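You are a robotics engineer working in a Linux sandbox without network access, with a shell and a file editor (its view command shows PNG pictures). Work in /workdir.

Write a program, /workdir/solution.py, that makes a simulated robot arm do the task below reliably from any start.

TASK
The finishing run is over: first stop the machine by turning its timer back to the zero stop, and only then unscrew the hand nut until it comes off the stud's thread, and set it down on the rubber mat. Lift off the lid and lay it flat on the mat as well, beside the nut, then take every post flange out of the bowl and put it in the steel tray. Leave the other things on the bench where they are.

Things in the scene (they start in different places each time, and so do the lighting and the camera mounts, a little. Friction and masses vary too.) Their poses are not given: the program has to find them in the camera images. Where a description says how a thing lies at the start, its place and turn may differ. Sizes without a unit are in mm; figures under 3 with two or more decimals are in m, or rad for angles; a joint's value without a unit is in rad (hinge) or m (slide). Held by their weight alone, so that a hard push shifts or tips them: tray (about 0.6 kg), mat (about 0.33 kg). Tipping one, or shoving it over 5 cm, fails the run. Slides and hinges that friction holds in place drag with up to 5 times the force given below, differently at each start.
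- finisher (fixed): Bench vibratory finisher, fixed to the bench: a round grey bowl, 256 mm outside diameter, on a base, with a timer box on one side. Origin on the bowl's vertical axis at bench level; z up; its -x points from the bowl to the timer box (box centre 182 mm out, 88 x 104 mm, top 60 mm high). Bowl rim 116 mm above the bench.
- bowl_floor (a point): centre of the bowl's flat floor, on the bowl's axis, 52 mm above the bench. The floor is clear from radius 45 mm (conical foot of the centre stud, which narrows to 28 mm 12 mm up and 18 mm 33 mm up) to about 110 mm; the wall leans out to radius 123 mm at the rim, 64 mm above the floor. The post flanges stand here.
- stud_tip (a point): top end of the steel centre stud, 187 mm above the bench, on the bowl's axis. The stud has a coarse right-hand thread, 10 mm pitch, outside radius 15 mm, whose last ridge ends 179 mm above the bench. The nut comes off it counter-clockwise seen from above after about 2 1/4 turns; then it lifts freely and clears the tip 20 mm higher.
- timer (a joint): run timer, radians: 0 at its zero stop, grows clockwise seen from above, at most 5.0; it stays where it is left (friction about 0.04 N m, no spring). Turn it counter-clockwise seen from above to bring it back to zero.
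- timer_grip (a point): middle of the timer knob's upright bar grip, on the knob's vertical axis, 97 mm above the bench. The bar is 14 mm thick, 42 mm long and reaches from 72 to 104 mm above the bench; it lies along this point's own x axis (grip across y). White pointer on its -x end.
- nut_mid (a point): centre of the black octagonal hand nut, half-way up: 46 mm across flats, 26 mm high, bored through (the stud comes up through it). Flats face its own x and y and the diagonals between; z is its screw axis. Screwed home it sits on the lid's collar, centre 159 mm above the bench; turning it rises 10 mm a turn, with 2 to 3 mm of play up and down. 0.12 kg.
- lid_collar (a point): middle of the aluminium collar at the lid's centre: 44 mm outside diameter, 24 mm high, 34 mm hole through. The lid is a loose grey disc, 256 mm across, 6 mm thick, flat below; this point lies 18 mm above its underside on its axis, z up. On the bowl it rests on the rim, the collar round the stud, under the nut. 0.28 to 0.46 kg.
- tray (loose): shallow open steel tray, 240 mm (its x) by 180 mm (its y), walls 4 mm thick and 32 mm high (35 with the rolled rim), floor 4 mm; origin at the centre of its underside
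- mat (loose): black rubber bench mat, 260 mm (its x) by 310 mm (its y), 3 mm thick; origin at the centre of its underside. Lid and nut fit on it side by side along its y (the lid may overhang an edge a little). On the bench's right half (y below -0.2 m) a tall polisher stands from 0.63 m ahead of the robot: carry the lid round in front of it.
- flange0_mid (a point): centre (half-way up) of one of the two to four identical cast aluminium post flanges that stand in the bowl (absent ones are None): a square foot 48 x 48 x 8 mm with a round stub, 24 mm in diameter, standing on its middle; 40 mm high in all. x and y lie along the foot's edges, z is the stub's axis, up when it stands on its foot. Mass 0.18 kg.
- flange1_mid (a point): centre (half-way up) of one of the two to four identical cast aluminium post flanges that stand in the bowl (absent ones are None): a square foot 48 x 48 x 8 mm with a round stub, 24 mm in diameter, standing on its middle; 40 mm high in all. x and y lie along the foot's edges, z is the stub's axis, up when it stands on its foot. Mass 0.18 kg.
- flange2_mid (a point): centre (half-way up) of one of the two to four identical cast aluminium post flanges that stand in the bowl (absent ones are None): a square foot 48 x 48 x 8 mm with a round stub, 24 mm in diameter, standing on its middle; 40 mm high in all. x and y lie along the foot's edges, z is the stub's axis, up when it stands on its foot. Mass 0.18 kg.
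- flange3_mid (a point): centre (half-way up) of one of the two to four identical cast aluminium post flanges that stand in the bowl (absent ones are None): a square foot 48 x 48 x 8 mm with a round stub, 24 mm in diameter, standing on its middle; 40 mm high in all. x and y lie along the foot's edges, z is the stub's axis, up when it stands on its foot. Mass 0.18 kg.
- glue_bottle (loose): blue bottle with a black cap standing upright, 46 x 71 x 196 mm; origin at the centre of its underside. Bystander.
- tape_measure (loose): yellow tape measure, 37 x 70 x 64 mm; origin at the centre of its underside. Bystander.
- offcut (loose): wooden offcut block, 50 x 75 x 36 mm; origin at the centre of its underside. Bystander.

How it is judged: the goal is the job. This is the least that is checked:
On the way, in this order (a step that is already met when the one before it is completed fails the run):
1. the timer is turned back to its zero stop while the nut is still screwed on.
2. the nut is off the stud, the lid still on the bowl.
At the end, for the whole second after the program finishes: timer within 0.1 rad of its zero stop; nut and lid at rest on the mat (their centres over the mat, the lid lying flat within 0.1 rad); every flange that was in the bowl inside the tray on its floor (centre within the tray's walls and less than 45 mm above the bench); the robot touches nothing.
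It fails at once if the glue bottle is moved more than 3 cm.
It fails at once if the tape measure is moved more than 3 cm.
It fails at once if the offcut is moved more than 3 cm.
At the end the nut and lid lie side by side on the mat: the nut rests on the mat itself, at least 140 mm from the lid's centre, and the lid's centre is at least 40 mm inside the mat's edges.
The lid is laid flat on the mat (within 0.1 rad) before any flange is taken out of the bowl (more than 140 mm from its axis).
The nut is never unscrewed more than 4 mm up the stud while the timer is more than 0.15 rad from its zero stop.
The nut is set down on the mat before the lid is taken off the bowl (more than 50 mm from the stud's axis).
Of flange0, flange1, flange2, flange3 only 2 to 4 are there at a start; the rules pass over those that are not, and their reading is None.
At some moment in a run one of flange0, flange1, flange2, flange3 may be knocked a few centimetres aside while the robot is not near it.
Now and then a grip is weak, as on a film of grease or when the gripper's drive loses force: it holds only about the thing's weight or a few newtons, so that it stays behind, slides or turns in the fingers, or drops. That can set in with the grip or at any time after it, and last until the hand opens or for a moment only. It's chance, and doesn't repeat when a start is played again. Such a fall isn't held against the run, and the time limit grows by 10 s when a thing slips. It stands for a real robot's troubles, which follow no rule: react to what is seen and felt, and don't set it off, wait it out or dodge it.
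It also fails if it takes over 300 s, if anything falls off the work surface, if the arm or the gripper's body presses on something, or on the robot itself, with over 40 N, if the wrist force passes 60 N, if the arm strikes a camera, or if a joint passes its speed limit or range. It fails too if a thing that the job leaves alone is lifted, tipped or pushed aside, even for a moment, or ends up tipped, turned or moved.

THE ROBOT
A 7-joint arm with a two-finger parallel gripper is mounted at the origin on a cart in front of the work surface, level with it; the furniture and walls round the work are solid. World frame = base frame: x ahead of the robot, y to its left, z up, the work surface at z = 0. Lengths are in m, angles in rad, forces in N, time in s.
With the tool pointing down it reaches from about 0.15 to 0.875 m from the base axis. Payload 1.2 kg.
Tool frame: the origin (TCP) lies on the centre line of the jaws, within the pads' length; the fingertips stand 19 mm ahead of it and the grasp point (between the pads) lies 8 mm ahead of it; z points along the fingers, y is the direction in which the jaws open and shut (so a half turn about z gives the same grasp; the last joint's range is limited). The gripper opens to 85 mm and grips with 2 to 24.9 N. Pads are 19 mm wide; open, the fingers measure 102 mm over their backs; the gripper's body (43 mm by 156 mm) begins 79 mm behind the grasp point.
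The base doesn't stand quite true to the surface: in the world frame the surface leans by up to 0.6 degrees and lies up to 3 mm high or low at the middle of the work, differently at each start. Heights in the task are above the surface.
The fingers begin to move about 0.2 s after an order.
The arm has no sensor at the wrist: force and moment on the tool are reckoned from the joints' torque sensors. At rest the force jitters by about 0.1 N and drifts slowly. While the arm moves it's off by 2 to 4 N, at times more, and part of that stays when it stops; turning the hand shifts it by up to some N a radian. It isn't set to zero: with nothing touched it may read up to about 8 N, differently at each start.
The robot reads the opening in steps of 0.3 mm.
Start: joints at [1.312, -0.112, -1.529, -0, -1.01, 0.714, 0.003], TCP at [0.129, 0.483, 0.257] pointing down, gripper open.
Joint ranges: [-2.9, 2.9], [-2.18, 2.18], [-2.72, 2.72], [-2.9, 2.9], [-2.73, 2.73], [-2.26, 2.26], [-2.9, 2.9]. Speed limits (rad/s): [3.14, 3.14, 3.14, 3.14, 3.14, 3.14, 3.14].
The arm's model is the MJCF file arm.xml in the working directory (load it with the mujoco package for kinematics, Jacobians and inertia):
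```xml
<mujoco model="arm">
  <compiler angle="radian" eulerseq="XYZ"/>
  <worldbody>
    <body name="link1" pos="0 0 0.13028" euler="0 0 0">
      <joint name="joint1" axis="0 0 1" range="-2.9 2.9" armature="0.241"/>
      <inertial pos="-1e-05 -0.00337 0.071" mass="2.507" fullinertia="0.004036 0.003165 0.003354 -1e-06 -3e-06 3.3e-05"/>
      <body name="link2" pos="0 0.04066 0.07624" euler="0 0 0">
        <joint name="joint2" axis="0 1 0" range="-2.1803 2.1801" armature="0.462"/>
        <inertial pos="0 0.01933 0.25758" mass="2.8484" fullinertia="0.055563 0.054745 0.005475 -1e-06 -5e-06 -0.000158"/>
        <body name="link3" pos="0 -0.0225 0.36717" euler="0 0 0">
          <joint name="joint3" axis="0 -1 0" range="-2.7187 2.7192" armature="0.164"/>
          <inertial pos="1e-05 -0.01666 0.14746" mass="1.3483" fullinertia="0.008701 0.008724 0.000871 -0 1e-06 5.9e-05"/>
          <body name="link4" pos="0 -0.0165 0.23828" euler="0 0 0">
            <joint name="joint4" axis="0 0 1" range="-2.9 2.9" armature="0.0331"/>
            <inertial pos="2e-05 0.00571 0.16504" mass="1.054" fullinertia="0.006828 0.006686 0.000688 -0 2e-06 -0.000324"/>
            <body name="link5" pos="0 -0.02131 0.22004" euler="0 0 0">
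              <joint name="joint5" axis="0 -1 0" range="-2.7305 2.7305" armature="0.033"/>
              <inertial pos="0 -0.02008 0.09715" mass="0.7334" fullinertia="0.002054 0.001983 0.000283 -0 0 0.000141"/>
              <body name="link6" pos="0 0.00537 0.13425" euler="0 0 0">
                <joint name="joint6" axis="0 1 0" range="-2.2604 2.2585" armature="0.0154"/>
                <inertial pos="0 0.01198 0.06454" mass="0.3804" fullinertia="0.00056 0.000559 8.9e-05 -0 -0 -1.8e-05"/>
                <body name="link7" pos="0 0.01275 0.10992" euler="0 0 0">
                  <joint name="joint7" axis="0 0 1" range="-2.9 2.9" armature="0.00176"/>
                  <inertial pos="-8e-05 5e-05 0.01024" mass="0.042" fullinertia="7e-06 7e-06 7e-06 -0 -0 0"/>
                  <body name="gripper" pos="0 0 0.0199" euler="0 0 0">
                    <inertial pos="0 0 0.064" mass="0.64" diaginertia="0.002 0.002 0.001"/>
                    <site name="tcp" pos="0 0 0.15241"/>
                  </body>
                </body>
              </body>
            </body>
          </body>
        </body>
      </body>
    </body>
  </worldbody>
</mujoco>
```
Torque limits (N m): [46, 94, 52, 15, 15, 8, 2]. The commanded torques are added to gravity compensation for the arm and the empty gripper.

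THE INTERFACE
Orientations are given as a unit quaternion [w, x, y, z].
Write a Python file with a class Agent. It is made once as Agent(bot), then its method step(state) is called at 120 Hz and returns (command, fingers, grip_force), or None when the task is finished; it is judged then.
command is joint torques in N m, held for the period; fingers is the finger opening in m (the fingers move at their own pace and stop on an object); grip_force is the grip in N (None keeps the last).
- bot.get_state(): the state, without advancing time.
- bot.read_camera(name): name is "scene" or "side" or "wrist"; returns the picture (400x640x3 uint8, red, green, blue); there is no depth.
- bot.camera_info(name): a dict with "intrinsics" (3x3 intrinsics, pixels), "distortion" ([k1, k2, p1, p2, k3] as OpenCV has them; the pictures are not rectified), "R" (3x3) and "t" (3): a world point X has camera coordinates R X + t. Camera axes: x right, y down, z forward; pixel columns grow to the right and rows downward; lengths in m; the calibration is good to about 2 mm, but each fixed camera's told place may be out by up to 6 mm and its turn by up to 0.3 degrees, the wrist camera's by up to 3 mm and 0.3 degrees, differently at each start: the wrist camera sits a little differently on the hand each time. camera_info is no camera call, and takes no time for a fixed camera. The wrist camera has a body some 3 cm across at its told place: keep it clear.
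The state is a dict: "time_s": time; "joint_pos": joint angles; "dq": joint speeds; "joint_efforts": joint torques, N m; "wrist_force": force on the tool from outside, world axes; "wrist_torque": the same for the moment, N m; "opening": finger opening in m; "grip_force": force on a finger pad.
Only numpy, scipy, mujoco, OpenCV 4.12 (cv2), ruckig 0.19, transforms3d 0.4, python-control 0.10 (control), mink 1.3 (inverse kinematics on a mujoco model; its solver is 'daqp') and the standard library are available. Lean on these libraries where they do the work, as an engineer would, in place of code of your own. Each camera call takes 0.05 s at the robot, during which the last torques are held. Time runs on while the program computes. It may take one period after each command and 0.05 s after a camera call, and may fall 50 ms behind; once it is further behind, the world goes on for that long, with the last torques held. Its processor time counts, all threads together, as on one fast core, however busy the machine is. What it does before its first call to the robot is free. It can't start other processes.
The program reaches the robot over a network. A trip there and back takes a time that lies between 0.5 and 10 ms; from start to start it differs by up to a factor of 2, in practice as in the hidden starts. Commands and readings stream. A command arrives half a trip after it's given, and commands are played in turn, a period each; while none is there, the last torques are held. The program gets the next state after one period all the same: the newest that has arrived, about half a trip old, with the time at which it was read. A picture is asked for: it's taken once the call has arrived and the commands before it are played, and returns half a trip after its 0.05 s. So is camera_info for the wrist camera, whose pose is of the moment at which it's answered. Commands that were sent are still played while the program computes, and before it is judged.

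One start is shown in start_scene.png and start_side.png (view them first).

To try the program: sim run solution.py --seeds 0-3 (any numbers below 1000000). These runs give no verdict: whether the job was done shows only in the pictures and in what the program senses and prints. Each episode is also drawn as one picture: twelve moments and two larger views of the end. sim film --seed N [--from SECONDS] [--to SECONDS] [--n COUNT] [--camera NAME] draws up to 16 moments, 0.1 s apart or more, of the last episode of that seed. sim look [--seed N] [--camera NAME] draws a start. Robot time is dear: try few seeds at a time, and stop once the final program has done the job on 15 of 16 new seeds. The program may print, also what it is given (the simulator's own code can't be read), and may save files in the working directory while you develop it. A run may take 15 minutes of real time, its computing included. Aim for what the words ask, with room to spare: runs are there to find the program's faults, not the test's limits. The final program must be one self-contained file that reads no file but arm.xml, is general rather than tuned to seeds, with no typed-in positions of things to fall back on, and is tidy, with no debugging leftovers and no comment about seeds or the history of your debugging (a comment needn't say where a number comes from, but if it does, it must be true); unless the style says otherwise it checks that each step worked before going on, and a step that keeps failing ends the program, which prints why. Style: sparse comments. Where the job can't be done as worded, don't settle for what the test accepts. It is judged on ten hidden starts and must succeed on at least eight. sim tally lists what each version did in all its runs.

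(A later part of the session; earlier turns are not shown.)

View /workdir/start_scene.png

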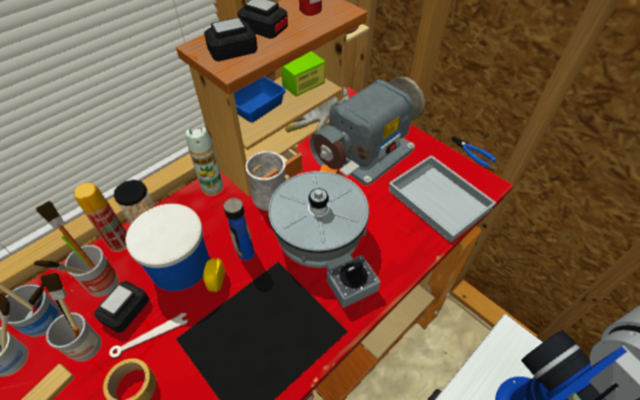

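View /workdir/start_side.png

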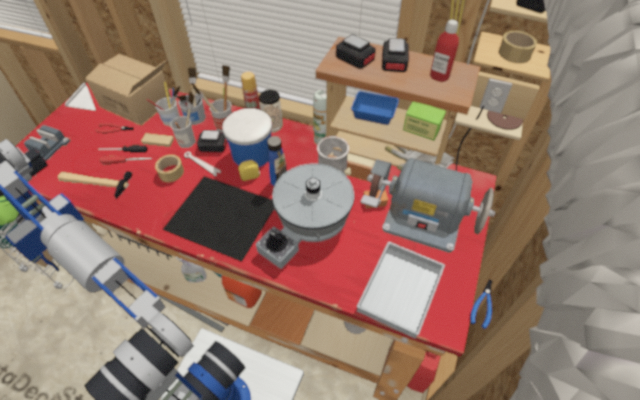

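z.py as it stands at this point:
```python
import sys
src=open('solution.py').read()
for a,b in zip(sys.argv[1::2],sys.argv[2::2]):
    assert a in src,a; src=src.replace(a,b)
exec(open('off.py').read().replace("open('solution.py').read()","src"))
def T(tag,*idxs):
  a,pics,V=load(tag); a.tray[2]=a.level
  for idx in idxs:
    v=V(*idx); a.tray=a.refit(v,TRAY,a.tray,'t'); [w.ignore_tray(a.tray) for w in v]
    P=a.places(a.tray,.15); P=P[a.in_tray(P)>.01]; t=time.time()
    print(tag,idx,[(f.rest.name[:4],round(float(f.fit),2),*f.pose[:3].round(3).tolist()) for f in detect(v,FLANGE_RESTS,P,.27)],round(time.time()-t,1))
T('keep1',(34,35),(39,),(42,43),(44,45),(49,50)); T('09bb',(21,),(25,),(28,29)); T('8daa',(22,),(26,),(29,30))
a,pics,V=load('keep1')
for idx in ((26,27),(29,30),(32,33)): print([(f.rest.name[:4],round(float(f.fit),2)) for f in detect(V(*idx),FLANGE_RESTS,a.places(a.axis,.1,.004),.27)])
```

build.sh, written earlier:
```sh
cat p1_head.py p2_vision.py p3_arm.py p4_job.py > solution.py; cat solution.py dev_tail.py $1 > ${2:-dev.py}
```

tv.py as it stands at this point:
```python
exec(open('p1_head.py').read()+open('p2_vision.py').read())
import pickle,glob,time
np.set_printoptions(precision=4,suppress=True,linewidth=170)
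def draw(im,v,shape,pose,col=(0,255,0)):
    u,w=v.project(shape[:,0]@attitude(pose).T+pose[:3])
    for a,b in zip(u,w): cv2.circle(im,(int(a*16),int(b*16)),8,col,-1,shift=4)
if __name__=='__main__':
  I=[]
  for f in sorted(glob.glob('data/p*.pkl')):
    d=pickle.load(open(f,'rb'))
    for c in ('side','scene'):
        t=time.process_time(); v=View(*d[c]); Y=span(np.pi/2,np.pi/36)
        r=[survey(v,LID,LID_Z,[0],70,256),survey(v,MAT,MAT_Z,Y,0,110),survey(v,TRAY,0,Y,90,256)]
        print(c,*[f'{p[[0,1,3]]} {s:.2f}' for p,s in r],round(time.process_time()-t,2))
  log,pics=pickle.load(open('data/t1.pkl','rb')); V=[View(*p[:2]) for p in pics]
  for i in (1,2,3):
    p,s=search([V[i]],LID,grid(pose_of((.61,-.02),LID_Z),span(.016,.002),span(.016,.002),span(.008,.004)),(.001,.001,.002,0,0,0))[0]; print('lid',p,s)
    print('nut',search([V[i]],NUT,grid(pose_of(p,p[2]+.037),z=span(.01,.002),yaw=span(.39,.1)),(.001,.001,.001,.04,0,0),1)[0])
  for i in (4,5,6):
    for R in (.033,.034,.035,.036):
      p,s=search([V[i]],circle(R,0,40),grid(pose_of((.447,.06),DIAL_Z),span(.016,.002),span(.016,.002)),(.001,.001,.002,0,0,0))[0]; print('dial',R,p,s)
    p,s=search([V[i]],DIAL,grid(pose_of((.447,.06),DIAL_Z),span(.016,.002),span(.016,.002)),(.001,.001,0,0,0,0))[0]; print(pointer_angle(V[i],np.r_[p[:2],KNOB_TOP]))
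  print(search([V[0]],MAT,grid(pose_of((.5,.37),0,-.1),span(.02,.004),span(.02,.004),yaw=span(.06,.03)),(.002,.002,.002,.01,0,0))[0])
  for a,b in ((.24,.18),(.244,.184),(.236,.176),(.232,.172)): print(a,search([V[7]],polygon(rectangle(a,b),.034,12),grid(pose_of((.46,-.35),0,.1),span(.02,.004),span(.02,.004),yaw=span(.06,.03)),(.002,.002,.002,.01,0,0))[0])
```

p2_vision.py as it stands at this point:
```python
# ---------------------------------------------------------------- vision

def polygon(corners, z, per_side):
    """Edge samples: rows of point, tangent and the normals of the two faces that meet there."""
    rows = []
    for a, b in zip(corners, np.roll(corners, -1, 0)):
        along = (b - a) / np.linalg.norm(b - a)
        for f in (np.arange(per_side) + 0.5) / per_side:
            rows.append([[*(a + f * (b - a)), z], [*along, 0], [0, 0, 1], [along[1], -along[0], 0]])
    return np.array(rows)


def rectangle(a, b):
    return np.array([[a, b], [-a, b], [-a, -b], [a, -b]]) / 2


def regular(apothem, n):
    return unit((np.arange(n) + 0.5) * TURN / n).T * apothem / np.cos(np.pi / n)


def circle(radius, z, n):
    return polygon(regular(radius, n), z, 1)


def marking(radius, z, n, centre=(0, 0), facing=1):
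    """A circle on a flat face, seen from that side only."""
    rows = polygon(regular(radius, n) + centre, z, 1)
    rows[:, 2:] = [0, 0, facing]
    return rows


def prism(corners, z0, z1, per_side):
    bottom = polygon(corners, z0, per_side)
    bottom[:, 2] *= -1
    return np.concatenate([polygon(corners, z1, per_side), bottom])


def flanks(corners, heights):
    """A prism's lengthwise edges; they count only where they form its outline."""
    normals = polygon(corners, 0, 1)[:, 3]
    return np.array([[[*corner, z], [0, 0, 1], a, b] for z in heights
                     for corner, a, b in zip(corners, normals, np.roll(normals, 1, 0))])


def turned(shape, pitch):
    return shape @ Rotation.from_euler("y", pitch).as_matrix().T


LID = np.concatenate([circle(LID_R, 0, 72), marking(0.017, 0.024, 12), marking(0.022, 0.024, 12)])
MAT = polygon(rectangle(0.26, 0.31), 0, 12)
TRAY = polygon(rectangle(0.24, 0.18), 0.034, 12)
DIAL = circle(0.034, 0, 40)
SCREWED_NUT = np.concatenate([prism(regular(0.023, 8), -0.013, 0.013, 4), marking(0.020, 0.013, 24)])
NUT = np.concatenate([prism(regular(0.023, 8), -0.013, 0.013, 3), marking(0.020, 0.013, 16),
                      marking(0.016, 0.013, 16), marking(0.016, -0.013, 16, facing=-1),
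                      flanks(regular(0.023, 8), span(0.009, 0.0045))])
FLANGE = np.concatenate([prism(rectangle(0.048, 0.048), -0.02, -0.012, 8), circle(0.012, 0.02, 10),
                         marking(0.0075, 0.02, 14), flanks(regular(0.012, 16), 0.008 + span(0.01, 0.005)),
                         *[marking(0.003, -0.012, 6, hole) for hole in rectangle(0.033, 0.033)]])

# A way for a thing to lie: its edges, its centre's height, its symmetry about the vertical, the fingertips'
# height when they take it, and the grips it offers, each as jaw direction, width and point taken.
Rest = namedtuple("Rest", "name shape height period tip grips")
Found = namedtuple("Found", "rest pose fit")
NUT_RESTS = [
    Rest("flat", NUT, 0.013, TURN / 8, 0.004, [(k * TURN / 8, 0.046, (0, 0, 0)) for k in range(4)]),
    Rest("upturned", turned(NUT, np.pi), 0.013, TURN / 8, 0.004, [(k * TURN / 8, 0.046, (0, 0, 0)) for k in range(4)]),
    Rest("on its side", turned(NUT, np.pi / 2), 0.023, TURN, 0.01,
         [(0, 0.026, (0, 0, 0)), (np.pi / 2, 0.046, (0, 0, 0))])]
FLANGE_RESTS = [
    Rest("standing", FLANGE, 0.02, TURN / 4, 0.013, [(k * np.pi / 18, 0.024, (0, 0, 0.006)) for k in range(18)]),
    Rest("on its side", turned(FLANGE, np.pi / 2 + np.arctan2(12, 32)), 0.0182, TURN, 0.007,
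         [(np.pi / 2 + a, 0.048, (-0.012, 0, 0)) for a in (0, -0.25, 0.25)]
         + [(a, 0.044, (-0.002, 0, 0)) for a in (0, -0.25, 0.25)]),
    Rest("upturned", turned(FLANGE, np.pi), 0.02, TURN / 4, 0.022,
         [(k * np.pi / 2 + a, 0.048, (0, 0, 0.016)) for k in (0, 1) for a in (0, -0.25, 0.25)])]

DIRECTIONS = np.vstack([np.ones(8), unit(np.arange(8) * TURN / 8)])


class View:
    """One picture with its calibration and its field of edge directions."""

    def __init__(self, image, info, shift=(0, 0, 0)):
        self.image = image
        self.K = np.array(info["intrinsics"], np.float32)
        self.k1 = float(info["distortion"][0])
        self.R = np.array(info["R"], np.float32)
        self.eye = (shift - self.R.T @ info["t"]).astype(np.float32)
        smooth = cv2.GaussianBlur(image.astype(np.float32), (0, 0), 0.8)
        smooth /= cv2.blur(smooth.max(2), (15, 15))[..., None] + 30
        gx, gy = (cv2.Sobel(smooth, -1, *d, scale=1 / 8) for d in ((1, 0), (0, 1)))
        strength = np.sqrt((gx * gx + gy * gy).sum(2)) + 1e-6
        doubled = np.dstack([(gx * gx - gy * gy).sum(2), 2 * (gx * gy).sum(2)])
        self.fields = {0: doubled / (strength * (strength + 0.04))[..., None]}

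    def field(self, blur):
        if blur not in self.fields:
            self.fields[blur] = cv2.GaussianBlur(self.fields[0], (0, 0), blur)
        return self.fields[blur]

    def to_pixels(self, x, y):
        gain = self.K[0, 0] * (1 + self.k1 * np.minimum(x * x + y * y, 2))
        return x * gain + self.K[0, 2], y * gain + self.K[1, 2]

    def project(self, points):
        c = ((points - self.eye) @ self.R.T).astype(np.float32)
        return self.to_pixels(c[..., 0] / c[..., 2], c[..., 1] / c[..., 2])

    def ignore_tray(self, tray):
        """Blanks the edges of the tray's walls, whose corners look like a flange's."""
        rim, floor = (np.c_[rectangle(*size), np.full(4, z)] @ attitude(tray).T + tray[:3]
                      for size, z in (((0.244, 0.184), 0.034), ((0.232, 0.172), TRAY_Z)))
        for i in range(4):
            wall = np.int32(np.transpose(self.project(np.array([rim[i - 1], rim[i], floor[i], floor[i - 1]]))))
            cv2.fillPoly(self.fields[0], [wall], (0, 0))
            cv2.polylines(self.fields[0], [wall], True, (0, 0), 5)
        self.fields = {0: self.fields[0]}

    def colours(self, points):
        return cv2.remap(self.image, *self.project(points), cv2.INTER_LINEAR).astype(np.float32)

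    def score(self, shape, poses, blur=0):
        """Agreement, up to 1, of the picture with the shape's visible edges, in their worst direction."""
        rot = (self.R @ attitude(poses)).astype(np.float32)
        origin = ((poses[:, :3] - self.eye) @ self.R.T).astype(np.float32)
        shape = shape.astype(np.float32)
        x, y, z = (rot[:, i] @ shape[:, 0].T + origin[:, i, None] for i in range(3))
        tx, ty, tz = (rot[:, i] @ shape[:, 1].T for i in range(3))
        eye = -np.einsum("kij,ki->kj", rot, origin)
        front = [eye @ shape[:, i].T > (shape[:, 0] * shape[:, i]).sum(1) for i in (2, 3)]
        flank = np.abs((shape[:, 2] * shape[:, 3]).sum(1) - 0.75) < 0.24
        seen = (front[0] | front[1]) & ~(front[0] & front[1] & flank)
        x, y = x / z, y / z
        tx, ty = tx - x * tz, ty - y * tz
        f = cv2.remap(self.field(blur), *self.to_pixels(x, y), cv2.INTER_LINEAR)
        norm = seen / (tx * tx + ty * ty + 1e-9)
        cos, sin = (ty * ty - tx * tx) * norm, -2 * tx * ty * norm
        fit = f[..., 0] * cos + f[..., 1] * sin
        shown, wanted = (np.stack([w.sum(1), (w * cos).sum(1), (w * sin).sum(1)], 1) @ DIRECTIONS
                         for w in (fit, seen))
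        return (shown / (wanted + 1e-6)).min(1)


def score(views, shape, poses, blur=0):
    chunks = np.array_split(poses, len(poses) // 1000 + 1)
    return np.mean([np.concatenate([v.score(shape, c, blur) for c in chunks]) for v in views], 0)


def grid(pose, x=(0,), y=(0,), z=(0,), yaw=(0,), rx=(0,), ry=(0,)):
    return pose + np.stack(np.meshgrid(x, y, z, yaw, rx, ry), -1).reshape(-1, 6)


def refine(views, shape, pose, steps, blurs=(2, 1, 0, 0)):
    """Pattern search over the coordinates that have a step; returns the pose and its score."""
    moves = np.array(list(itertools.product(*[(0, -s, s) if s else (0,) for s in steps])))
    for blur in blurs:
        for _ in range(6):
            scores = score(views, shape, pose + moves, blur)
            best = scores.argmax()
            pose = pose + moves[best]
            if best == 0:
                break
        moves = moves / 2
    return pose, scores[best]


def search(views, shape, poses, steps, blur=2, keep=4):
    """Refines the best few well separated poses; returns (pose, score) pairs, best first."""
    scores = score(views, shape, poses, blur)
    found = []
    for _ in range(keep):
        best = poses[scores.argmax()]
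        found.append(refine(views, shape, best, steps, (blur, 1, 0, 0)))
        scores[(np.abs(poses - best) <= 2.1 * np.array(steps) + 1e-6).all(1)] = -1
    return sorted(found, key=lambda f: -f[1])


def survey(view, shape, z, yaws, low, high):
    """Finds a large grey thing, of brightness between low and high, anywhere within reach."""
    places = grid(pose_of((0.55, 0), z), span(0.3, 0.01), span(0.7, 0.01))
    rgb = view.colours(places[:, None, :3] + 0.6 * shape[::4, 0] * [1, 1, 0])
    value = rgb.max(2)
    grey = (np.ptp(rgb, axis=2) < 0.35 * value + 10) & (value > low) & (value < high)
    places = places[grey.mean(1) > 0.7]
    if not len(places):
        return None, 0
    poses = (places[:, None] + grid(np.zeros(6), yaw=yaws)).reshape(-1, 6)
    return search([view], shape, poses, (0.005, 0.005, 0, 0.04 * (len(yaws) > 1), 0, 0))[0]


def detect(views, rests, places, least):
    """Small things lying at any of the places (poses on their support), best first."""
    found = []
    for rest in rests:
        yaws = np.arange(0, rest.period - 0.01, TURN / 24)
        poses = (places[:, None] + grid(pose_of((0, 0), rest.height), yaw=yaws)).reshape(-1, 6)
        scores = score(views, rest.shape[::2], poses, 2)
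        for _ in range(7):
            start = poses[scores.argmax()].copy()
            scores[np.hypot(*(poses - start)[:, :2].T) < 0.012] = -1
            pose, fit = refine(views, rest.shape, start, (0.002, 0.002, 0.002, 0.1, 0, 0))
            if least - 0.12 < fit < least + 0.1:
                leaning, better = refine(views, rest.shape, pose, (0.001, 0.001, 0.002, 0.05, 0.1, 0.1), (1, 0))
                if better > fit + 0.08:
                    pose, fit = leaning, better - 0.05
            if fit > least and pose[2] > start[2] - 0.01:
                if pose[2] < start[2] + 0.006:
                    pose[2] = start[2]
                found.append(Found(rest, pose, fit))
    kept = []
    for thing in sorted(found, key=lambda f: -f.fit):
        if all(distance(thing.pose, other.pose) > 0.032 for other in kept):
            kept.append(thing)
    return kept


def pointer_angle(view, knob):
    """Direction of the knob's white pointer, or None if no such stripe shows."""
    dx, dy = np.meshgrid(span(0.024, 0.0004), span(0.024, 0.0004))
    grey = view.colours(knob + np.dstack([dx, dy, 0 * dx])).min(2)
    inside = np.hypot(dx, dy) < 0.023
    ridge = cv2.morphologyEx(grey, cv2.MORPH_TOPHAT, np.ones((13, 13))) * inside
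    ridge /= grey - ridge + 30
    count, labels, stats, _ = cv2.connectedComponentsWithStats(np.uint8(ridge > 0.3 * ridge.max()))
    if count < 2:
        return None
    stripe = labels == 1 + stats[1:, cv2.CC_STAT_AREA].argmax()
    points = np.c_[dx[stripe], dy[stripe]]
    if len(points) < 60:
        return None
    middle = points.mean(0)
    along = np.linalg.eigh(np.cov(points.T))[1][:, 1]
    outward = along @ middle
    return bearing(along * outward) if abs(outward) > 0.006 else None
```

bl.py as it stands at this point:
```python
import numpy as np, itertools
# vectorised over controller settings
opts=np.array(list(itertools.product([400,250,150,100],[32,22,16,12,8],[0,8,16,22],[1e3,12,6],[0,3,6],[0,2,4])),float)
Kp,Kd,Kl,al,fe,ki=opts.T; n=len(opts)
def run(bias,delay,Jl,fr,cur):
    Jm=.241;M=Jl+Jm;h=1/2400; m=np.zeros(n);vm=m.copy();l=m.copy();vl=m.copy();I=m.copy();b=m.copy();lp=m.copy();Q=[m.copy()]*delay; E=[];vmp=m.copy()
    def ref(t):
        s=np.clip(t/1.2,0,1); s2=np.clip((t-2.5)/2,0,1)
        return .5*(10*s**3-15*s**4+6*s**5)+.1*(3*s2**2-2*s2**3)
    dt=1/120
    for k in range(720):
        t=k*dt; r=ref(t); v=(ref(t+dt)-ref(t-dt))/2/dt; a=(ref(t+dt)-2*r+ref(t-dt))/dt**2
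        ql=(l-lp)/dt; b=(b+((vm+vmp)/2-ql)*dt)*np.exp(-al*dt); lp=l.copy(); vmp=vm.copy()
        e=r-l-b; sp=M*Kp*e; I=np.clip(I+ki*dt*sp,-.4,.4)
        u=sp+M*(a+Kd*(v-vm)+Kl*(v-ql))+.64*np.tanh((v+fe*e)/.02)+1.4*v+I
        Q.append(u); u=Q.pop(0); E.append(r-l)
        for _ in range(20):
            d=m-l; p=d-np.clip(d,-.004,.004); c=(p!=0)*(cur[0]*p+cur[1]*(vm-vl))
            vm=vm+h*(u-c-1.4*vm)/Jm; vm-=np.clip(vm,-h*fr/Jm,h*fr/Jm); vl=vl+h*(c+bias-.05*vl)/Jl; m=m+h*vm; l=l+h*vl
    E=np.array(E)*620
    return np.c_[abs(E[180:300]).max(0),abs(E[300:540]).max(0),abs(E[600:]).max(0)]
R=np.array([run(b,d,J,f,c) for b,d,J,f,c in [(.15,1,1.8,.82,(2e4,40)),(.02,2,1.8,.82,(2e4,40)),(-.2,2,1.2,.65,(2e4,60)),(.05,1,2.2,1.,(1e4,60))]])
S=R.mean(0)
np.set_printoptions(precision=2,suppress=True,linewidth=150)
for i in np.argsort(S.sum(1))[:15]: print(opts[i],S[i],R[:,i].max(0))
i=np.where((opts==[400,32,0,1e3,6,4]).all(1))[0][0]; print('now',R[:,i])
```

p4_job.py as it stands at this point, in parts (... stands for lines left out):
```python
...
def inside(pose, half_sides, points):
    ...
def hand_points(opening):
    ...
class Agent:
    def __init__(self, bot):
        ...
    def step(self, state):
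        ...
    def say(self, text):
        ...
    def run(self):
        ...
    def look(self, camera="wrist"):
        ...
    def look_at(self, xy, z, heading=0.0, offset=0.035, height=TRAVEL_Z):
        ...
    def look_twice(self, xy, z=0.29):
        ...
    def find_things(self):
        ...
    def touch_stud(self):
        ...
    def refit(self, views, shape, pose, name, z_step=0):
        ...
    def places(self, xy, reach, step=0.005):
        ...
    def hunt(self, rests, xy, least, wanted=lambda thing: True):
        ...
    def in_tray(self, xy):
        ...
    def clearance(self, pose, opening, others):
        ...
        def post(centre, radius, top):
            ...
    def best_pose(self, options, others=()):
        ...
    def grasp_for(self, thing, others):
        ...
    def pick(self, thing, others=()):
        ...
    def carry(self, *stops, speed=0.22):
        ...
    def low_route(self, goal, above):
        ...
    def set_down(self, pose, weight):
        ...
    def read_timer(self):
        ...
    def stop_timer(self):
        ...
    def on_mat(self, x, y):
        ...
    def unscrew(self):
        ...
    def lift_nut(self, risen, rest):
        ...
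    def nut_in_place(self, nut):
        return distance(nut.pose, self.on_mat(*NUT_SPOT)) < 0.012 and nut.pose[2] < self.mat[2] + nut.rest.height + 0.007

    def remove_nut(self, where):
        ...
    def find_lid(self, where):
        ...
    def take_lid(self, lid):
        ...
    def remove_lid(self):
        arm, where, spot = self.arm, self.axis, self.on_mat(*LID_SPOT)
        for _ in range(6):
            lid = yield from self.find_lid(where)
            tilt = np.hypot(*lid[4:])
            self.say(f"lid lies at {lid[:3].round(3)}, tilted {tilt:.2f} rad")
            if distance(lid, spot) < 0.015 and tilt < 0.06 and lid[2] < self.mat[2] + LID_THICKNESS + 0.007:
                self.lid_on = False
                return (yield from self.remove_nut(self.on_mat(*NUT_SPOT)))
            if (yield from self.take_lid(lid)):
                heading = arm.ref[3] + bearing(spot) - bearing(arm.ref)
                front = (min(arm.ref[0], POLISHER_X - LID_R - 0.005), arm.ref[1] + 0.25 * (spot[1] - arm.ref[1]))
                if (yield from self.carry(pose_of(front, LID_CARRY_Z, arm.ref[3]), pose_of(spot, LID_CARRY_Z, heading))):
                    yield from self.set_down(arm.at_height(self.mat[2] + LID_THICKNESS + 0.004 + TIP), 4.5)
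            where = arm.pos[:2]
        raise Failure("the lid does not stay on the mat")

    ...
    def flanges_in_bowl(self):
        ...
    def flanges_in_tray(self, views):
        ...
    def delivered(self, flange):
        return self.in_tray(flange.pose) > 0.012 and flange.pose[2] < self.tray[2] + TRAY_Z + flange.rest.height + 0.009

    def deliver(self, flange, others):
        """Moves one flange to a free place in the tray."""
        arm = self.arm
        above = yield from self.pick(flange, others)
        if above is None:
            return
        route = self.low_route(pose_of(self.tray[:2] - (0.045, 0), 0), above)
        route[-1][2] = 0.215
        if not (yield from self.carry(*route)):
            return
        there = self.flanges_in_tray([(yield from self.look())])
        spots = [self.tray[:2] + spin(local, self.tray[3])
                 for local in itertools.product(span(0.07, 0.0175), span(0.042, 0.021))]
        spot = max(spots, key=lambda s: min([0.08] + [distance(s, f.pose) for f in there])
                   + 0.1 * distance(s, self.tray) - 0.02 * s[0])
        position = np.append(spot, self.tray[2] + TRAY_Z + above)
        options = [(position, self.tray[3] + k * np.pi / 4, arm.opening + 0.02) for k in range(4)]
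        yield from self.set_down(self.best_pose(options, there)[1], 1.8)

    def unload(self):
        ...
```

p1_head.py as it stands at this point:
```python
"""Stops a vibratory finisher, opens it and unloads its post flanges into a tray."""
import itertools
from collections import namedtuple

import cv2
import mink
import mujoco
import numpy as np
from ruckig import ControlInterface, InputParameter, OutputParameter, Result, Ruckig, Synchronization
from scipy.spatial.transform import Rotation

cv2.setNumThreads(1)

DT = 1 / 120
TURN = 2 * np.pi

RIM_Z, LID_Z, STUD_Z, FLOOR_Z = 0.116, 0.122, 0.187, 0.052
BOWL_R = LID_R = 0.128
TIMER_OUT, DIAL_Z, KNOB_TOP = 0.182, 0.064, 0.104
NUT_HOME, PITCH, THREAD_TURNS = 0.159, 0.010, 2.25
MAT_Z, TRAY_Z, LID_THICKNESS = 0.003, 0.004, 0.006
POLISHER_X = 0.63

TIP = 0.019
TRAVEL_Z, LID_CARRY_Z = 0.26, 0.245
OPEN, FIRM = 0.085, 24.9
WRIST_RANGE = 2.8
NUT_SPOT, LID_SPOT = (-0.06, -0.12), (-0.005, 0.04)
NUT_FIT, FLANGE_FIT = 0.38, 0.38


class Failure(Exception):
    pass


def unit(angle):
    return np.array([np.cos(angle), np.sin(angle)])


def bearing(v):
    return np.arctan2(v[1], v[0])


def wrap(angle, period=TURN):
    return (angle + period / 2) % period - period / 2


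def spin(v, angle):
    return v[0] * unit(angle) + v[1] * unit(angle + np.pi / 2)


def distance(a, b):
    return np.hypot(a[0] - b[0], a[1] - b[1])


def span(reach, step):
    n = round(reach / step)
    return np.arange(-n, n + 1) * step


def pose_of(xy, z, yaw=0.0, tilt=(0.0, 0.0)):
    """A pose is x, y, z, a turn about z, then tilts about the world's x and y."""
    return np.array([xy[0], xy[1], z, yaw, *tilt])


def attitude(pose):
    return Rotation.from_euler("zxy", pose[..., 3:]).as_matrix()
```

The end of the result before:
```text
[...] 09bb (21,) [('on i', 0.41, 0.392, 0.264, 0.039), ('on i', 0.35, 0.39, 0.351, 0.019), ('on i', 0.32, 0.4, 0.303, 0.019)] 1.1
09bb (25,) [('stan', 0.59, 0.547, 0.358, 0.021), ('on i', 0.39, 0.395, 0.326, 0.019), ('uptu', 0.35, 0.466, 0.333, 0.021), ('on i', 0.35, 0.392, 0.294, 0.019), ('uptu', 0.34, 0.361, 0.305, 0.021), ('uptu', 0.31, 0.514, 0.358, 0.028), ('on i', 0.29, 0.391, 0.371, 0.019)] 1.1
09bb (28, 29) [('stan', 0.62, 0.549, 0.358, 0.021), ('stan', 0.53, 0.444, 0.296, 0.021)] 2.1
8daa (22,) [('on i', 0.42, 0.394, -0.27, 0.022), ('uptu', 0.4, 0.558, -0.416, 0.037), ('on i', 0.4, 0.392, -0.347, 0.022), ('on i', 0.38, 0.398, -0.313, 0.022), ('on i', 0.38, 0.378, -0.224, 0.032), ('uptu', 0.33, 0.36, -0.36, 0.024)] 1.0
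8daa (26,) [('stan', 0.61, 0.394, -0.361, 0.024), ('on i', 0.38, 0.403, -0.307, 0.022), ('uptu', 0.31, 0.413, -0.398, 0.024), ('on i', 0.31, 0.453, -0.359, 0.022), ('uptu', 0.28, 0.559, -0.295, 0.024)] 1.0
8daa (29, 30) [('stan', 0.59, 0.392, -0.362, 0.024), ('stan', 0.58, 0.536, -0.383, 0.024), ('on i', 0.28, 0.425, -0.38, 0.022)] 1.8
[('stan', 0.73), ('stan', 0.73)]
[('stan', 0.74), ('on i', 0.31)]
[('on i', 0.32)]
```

```bash
cd /workdir; python - <<'E'
s=open('p2_vision.py').read()
s=s.replace('strength + 0.04','strength + 0.025')
a=s.index("        for _ in range(7):"); b=s.index("            if least - 0.12")
s=s[:a]+'''        for _ in range(20):
            start = poses[scores.argmax()].copy()
            apart = poses - start
            scores[(np.hypot(*apart[:, :2].T) < 0.011) & (np.abs(wrap(apart[:, 3], rest.period)) < 0.55)] = -1
            pose, fit = refine(views, rest.shape, start, (0.002, 0.002, 0, 0.1, 0, 0), (2, 1))
            if fit < least - 0.2:
                continue
            pose, fit = refine(views, rest.shape, pose, (0.001, 0.001, 0.002, 0.04, 0, 0), (0, 0))
'''+s[b:]
s=s.replace("if least - 0.12 < fit < least + 0.1:","if least - 0.1 < fit < least + 0.08:").replace("start[2] + 0.006","start[2] + 0.009")
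open('p2_vision.py','w').write(s)
s=open('p4_job.py').read()
s=s.replace('''        route = self.low_route(pose_of(self.tray[:2] - (0.045, 0), 0), above)
''','''        heading = arm.heading(self.tray[3] + np.pi / 2, np.pi, self.tray, arm.ref[3] - bearing(self.tray))
        route = self.low_route(pose_of(self.tray[:2] - 0.055 * unit(heading), 0, heading), above)
''')
s=s.replace("nut.pose[2] < self.mat[2] + nut.rest.height + 0.007","nut.pose[2] < self.mat[2] + 0.035")
s=s.replace("flange.rest.height + 0.009","flange.rest.height + 0.008")
s=s.replace("front = (min(arm.ref[0], POLISHER_X - LID_R - 0.005), arm.ref[1] + 0.25 * (spot[1] - arm.ref[1]))",
 "front = (min(arm.ref[0], POLISHER_X - LID_R - 0.005 if spot[1] < 0 else spot[0] + 0.03),\n                         arm.ref[1] + 0.4 * (spot[1] - arm.ref[1]))")
open('p4_job.py','w').write(s)
s=open('p1_head.py').read().replace("NUT_FIT, FLANGE_FIT = 0.38, 0.38","NUT_FIT, FLANGE_FIT = 0.47, 0.42"); open('p1_head.py','w').write(s)
E
sh build.sh; sed -i 's/,\.27)/,.38)/g' z.py; OMP_NUM_THREADS=1 python z.py
```

```text
keep1 (34, 35) [('on i', 0.54, 0.51, -0.37, 0.022)] 0.5
keep1 (39,) [] 0.5
keep1 (42, 43) [('on i', 0.54, 0.405, -0.313, 0.022)] 0.9
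keep1 (44, 45) [('on i', 0.55, 0.509, -0.37, 0.022), ('on i', 0.49, 0.408, -0.313, 0.022)] 0.6
keep1 (49, 50) [('on i', 0.54, 0.51, -0.37, 0.022), ('on i', 0.49, 0.404, -0.315, 0.022)] 0.9
09bb (21,) [('uptu', 0.41, 0.468, 0.336, 0.021)] 0.8
09bb (25,) [('stan', 0.61, 0.549, 0.356, 0.021)] 0.8
09bb (28, 29) [('stan', 0.6, 0.549, 0.358, 0.021), ('stan', 0.53, 0.443, 0.296, 0.021)] 0.7
8daa (22,) [('on i', 0.43, 0.398, -0.297, 0.036), ('on i', 0.38, 0.392, -0.347, 0.022)] 0.6
8daa (26,) [('stan', 0.6, 0.394, -0.363, 0.024), ('on i', 0.44, 0.401, -0.32, 0.022)] 0.7
8daa (29, 30) [('stan', 0.57, 0.536, -0.383, 0.024), ('stan', 0.56, 0.392, -0.362, 0.024)] 1.5
[('stan', 0.71), ('stan', 0.7)]
[('stan', 0.72)]
[]
```

```bash
cd /workdir; cat > z2.py <<'E'
exec(open('off.py').read())
a,pics,V=load('keep1'); r=FLANGE_RESTS[1]; I=[]
for idx in ((42,43),(39,),(49,50)):
    v=V(*idx); a.tray=a.refit(v,TRAY,a.tray,'t'); [w.ignore_tray(a.tray) for w in v]
    p,f=search(v,r.shape,grid(pose_of((.509,-.37),.022),span(.01,.001),span(.01,.001),yaw=span(3.14,.05)),(.001,.001,.002,.03,0,0),1)[0]; print(p,f)
    P=a.places(a.tray,.15); P=P[a.in_tray(P)>.01]
    poses=(P[:,None]+grid(pose_of((0,0),r.height),yaw=np.arange(24)*TURN/24)).reshape(-1,6)
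    near=(np.hypot(*(poses-p)[:,:2].T)<.006)&(abs(wrap(poses[:,3]-p[3]))<.3)
    for sh,b in ((r.shape[::2],2),(r.shape,2),(r.shape,3),(r.shape,4)):
        s=score(v,sh,poses,b); print(len(sh),b,s[near].max(),(s>s[near].max()).sum(),s.max(),score(v,sh,p[None],b))
    im=cv2.resize(v[0].image[...,::-1],None,fx=5,fy=5,interpolation=cv2.INTER_CUBIC); u,w=v[0].project(r.shape[:,0]@attitude(p).T+p[:3])
    for x,y in zip(u,w): cv2.circle(im,(int(x*5+2),int(y*5+2)),2,(0,0,255),-1)
    x,y=int(u.mean()*5),int(w.mean()*5); I.append(im[y-220:y+220,x-220:x+220])
cv2.imwrite('a.png',np.hstack(I))
E
python z2.py
```

View /workdir/a.png

```text
[ 0.5092 -0.3693  0.0105 -0.515   0.      0.    ] 0.5449762183774953
96 2 0.3169348945074908 0 0.3169348945074908 [0.3269]
192 2 0.31654191506601226 0 0.31654191506601226 [0.3241]
192 3 0.24217436610657878 0 0.24217436610657878 [0.2326]
192 4 0.1774179887082592 1 0.18013164279911403 [0.163]
[ 0.5095 -0.3695  0.0097 -0.5225  0.      0.    ] 0.6356927066229381
96 2 0.32646364152702245 0 0.32646364152702245 [0.3773]
192 2 0.32120240147147394 0 0.32120240147147394 [0.3674]
192 3 0.26392244090626 0 0.26392244090626 [0.2801]
192 4 0.20912009824809075 0 0.20912009824809075 [0.2135]
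[ 0.509 -0.369  0.014 -0.51   0.     0.   ] 0.5423082506352086
96 2 0.3027803394152953 0 0.3027803394152953 [0.3203]
192 2 0.3105586565373144 0 0.3105586565373144 [0.3237]
192 3 0.22904164391968473 1 0.2348351256711245 [0.2305]
192 4 0.16261787349912432 5 0.17373294239962417 [0.1593]
```

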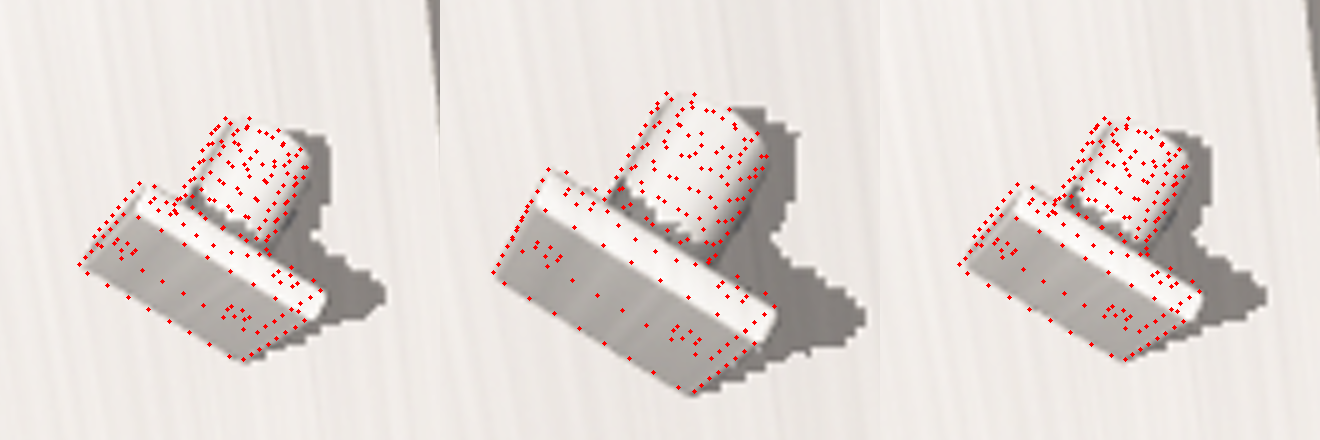

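```bash
cd /workdir; python - <<'E'
s=open('p2_vision.py').read()
a=s.index("            pose, fit = refine(views, rest.shape, pose, (0.001, 0.001, 0.002, 0.04"); b=s.index("    kept = []")
s=s[:a]+'''            pose, fit = refine(views, rest.shape, pose, (0.001, 0.001, 0, 0.04, 0, 0), (0, 0))
            free, better = refine(views, rest.shape, pose, (0.001, 0.001, 0.002, 0.02, 0, 0), (0, 0))
            if least - 0.1 < better < least + 0.08:
                leaning, best = refine(views, rest.shape, free, (0.001, 0.001, 0.002, 0.05, 0.1, 0.1), (1, 0))
                if best > better + 0.08 and leaning[2] > start[2] - 0.005:
                    pose, free, better = leaning, leaning, best - 0.05
            if free[2] > start[2] + 0.009 and better > fit + 0.05:
                pose = free
            if better > least:
                found.append(Found(rest, pose, better))
'''+s[b:]
open('p2_vision.py','w').write(s)
E
sh build.sh;  OMP_NUM_THREADS=1 python z.py; sim run dev.py --seeds 6-9 > o1; cat o1
```

```text
keep1 (34, 35) [('on i', 0.54, 0.509, -0.369, 0.022)] 0.5
keep1 (39,) [('on i', 0.63, 0.51, -0.369, 0.022)] 0.5
keep1 (42, 43) [('on i', 0.55, 0.407, -0.314, 0.022), ('on i', 0.54, 0.51, -0.369, 0.022)] 0.9
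keep1 (44, 45) [('on i', 0.55, 0.51, -0.368, 0.022), ('on i', 0.49, 0.408, -0.313, 0.022)] 0.7
keep1 (49, 50) [('on i', 0.54, 0.51, -0.369, 0.022), ('on i', 0.48, 0.405, -0.315, 0.022)] 0.9
09bb (21,) [('on i', 0.39, 0.392, 0.264, 0.041)] 0.8
09bb (25,) [('stan', 0.61, 0.549, 0.356, 0.021)] 0.8
09bb (28, 29) [('stan', 0.6, 0.549, 0.357, 0.021), ('stan', 0.53, 0.443, 0.296, 0.021)] 0.9
8daa (22,) [('on i', 0.45, 0.399, -0.298, 0.039), ('on i', 0.38, 0.392, -0.347, 0.022)] 0.7
8daa (26,) [('stan', 0.6, 0.396, -0.363, 0.024), ('on i', 0.41, 0.404, -0.321, 0.022)] 0.7
8daa (29, 30) [('stan', 0.57, 0.394, -0.361, 0.024), ('stan', 0.56, 0.536, -0.382, 0.024)] 1.6
[('stan', 0.71), ('stan', 0.7)]
[('stan', 0.72)]
[]
seed 6: ran (180.72 s, 10.15 s of it while the program computed)
  peaks (forces smoothed over 0.04 s; joint_speed as a share of its limit): {'wrist_N': 11.84, 'joint_speed': 0.79}
  printed:
    tag 059e
        level 0.002492810390281819 [0.0044 0.0016 0.0012]
      13.3 s  timer reads 3.77 rad
      21.6 s  timer reads 1.01 rad
      29.2 s  timer reads -0.00 rad
      32.0 s  nut is -2 mm up the stud
      42.2 s  nut is 6 mm up the stud
      52.2 s  nut is 14 mm up the stud
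          det 2 [('flat', 0.78, 0.02)]
      68.1 s  nut lies flat at [ 0.409 -0.227  0.02 ]
      71.7 s  lid lies at [ 0.63  -0.016  0.126], tilted 0.03 rad
      86.4 s  lid lies at [ 0.474 -0.378  0.014], tilted 0.01 rad
          det 2 [('flat', 0.8, 0.02)]
      88.7 s  nut lies flat at [ 0.409 -0.223  0.02 ]
          det 2 [('stan', 0.7, 0.074), ('stan', 0.69, 0.074), ('stan', 0.69, 0.074), ('stan', 0.68, 0.074)]
      92.3 s  4 of 4 flanges in the bowl
        pick standing [ 0.6028 -0.0879  0.0745  1.309   0.      0.    ] 0.7 gap 0.0146
        held 0.023384 24.8936328291893 0.032000000000000015
          det 1 []
          det 2 [('stan', 0.71, 0.074), ('stan', 0.69, 0.074), ('stan', 0.69, 0.074)]
     111.6 s  3 of 4 flanges in the bowl
        pick standing [ 0.5543  0.0126  0.0745 -0.1     0.      0.    ] 0.69 gap 0.0142
        held 0.023384 24.89967405796051 0.032000000000000015
          det 1 [('stan', 0.6, 0.026)]
          det 2 [('stan', 0.71, 0.074), ('stan', 0.69, 0.074)]
     129.7 s  2 of 4 flanges in the bowl
        pick standing [0.6578 0.0651 0.0745 1.239  0.     0.    ] 0.71 gap 0.007
        held 0.023384 24.892932772636414 0.032000000000000015
          det 1 [('stan', 0.7, 0.026), ('stan', 0.64, 0.026)]
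          det 2 [('stan', 0.71, 0.074)]
     150.8 s  1 of 4 flanges in the bowl
        pick standing [ 0.7028 -0.0409  0.0745 -0.1964  0.      0.    ] 0.71 gap 0.007
        held 0.023384 24.882996082305908 0.032000000000000015
          det 1 [('stan', 0.68, 0.026), ('stan', 0.62, 0.026), ('stan', 0.61, 0.026)]
          det 2 []
     170.8 s  0 of 4 flanges in the bowl
          det 2 [('stan', 0.61, 0.026), ('stan', 0.57, 0.026), ('stan', 0.55, 0.026), ('stan', 0.52, 0.026)]
     174.2 s  4 of 4 flanges in the tray
     178.4 s  timer reads 0.00 rad
     178.4 s  done
seed 7: ran (150.07 s, 8.98 s of it while the program computed)
  peaks (forces smoothed over 0.04 s; joint_speed as a share of its limit): {'wrist_N': 9.67, 'joint_speed': 0.63}
  printed:
    tag 5193
        level 0.001852855868152578 [0.0038 0.0004 0.002 ]
      13.3 s  timer reads 2.04 rad
      22.2 s  timer reads -0.02 rad
      24.6 s  nut is -3 mm up the stud
      34.4 s  nut is 3 mm up the stud
      44.5 s  nut is 13 mm up the stud
          det 2 [('flat', 0.72, 0.018), ('on i', 0.48, 0.089)]
      60.4 s  nut lies flat at [0.421 0.226 0.018]
      64.4 s  lid lies at [0.619 0.027 0.125], tilted 0.01 rad
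      79.0 s  lid lies at [0.48  0.383 0.014], tilted 0.03 rad
          det 2 [('flat', 0.73, 0.018)]
      81.2 s  nut lies flat at [0.42  0.226 0.018]
          det 2 [('stan', 0.69, 0.074), ('stan', 0.68, 0.074), ('stan', 0.6, 0.074)]
      85.1 s  3 of 3 flanges in the bowl
        pick standing [ 0.5523 -0.0108  0.0739  0.2736  0.      0.    ] 0.68 gap 0.0144
        held 0.023384 24.898904263973236 0.032
          det 1 []
          det 2 [('stan', 0.68, 0.074), ('stan', 0.62, 0.074)]
     102.3 s  2 of 3 flanges in the bowl
        pick standing [0.5523 0.0737 0.0739 2.009  0.     0.    ] 0.62 gap 0.0156
        held 0.023384 24.8975470662117 0.032
          det 1 [('stan', 0.61, 0.026)]
          det 2 [('stan', 0.68, 0.074)]
     121.7 s  1 of 3 flanges in the bowl
        pick standing [0.6873 0.0677 0.0739 0.2772 0.     0.    ] 0.68 gap 0.007
        held 0.023384 24.899952113628387 0.032
          det 1 [('stan', 0.61, 0.026), ('stan', 0.55, 0.026)]
          det 2 []
     140.3 s  0 of 3 flanges in the bowl
          det 2 [('stan', 0.57, 0.026), ('stan', 0.53, 0.026), ('stan', 0.51, 0.026)]
     143.8 s  3 of 3 flanges in the tray
     147.7 s  timer reads -0.01 rad
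     147.7 s  done
seed 8: ran (61.71 s, 0.49 s of it while the program computed)
  peaks (forces smoothed over 0.04 s; joint_speed as a share of its limit): {'wrist_N': 5.58, 'joint_speed': 0.64}
  printed:
    tag 5559
        level -0.0001344612390182104 [0.0035 0.0003 0.002 ]
      13.6 s  timer reads 3.04 rad
      22.0 s  timer reads 0.47 rad
      29.0 s  timer reads -0.02 rad
      31.6 s  nut is -1 mm up the stud
      41.5 s  nut is 4 mm up the stud
      51.6 s  nut is 13 mm up the stud
    Traceback (most recent call last):
      File "/workdir/dev.py", line 1027, in step
        try: r = super().step(st)
                 ~~~~~~~~~~~~^^^^
      File "/workdir/dev.py", line 528, in step
        next(self.job)
        ~~~~^^^^^^^^^^
      File "/workdir/dev.py", line 540, in run
        yield from self.remove_nut(self.axis)
      File "/workdir/dev.py", line 871, in remove_nut
        yield from self.set_down(pose, 1.2)
      File "/workdir/dev.py", line 759, in set_down
        if (yield from self.carry(pose_of(pose, arm.ref[2], pose[3]), pose + [0, 0, 0.035, 0, 0, 0])):
            ^^^^^^^^^^^^^^^^^^^^^^^^^^^^^^^^^^^^^^^^^^^^^^^^^^^^^^^^^^^^^^^^^^^^^^^^^^^^^^^^^^^^^^^^
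      File "/workdir/dev.py", line 730, in carry
        if (yield from arm.move(stop, speed, 1.5, lambda: arm.lost() or arm.blocked(), blend)):
            ^^^^^^^^^^^^^^^^^^^^^^^^^^^^^^^^^^^^^^^^^^^^^^^^^^^^^^^^^^^^^^^^^^^^^^^^^^^^^^^^^
      File "/workdir/dev.py", line 408, in move
        while self.advance():
              ~~~~~~~~~~~~^^
      File "/workdir/dev.py", line 397, in advance
        result = self.planner.update(self.plan, self.next)
    ruckig.RuckigError: 
    [ruckig] error in step 2 in dof: 3 for t sync: 0.000000 input: 
    inp.synchronization = Synchronization.Phase
    inp.current_position = [0.4114871820156424, -0.2169793100842904, 0.1718655387609818, 1.570796326794897, 0, 0]
    inp.current_velocity = [-5.551115123125783e-17, 0, 6.938893903907228e-18, 4.440892098500626e-16, 0, 0]
    inp.current_acceleration = [0, 0, 0, 0, 0, 0]
    inp.target_position = [0.4114871820156424, -0.2169793100842905, 0.1718655387609818, 1.570796326794897, 0, 0]
    inp.target_velocity = [0, 0, 0, 0, 0, 0]
    inp.target_acceleration = [0, 0, 0, 0, 0, 0]
    inp.max_velocity = [0.22, 0.22, 0.22, 1.5, 0.6, 0.6]
    inp.max_acceleration = [0.9, 0.9, 0.9, 5, 2, 2]
    inp.max_jerk = [8, 8, 8, 40, 15, 15]
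    inp.max_position = [inf, inf, inf, inf, inf, inf]
    inp.min_position = [-inf, -inf, -inf, -inf, -inf, -inf]
seed 9: ran (166.26 s, 10.57 s of it while the program computed)
  peaks (forces smoothed over 0.04 s; joint_speed as a share of its limit): {'wrist_N': 9.55, 'joint_speed': 0.81}
  printed:
    tag fcbf
        level -0.0005639670110748757 [0.0023 0.0026 0.0023]
      13.6 s  timer reads 2.49 rad
      23.1 s  timer reads -0.01 rad
      25.8 s  nut is -2 mm up the stud
      35.6 s  nut is 3 mm up the stud
      45.8 s  nut is 12 mm up the stud
          det 2 [('flat', 0.75, 0.015)]
      61.9 s  nut lies flat at [0.447 0.215 0.015]
      65.1 s  lid lies at [ 0.61  -0.005  0.124], tilted 0.05 rad
      79.8 s  lid lies at [0.489 0.377 0.008], tilted 0.05 rad
          det 2 [('flat', 0.75, 0.015)]
      82.3 s  nut lies flat at [0.444 0.211 0.015]
          det 2 [('stan', 0.66, 0.071), ('stan', 0.65, 0.071), ('stan', 0.65, 0.071), ('stan', 0.65, 0.071)]
      85.5 s  4 of 4 flanges in the bowl
        pick standing [ 0.6641 -0.0528  0.0714  0.78    0.      0.    ] 0.66 gap 0.0124
        held 0.023384 24.886293411254883 0.032
          det 1 []
          det 2 [('stan', 0.66, 0.071), ('stan', 0.65, 0.071), ('stan', 0.65, 0.071)]
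     103.3 s  3 of 4 flanges in the bowl
        pick standing [0.5511 0.0477 0.0714 0.6154 0.     0.    ] 0.65 gap 0.0166
        held 0.023384 24.889402985572815 0.032
          det 1 [('stan', 0.67, 0.023)]
          det 2 [('stan', 0.64, 0.071), ('stan', 0.63, 0.071)]
     121.4 s  2 of 4 flanges in the bowl
        pick standing [ 0.5586 -0.0658  0.0714  0.7654  0.      0.    ] 0.63 gap 0.0172
        held 0.023384 24.9022114276886 0.032
          det 1 [('stan', 0.66, 0.023), ('stan', 0.6, 0.023)]
          det 2 [('stan', 0.66, 0.071)]
     138.4 s  1 of 4 flanges in the bowl
        pick standing [ 0.6621  0.0552  0.0714 -0.92    0.      0.    ] 0.66 gap 0.0068
        held 0.023384 24.90196019411087 0.032
          det 1 [('stan', 0.67, 0.023), ('stan', 0.63, 0.023), ('stan', 0.58, 0.023)]
          det 2 []
     156.7 s  0 of 4 flanges in the bowl
          det 2 [('stan', 0.63, 0.023), ('stan', 0.61, 0.023), ('stan', 0.58, 0.023), ('stan', 0.55, 0.023)]
     160.0 s  4 of 4 flanges in the tray
     163.9 s  timer reads -0.00 rad
     163.9 s  done
seed 6 drawn, picture: /workdir/pics/film_28_6.png
seed 7 drawn, picture: /workdir/pics/film_28_7.png
seed 8 drawn, picture: /workdir/pics/film_28_8.png
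seed 9 drawn, picture: /workdir/pics/film_28_9.png
4 run
```

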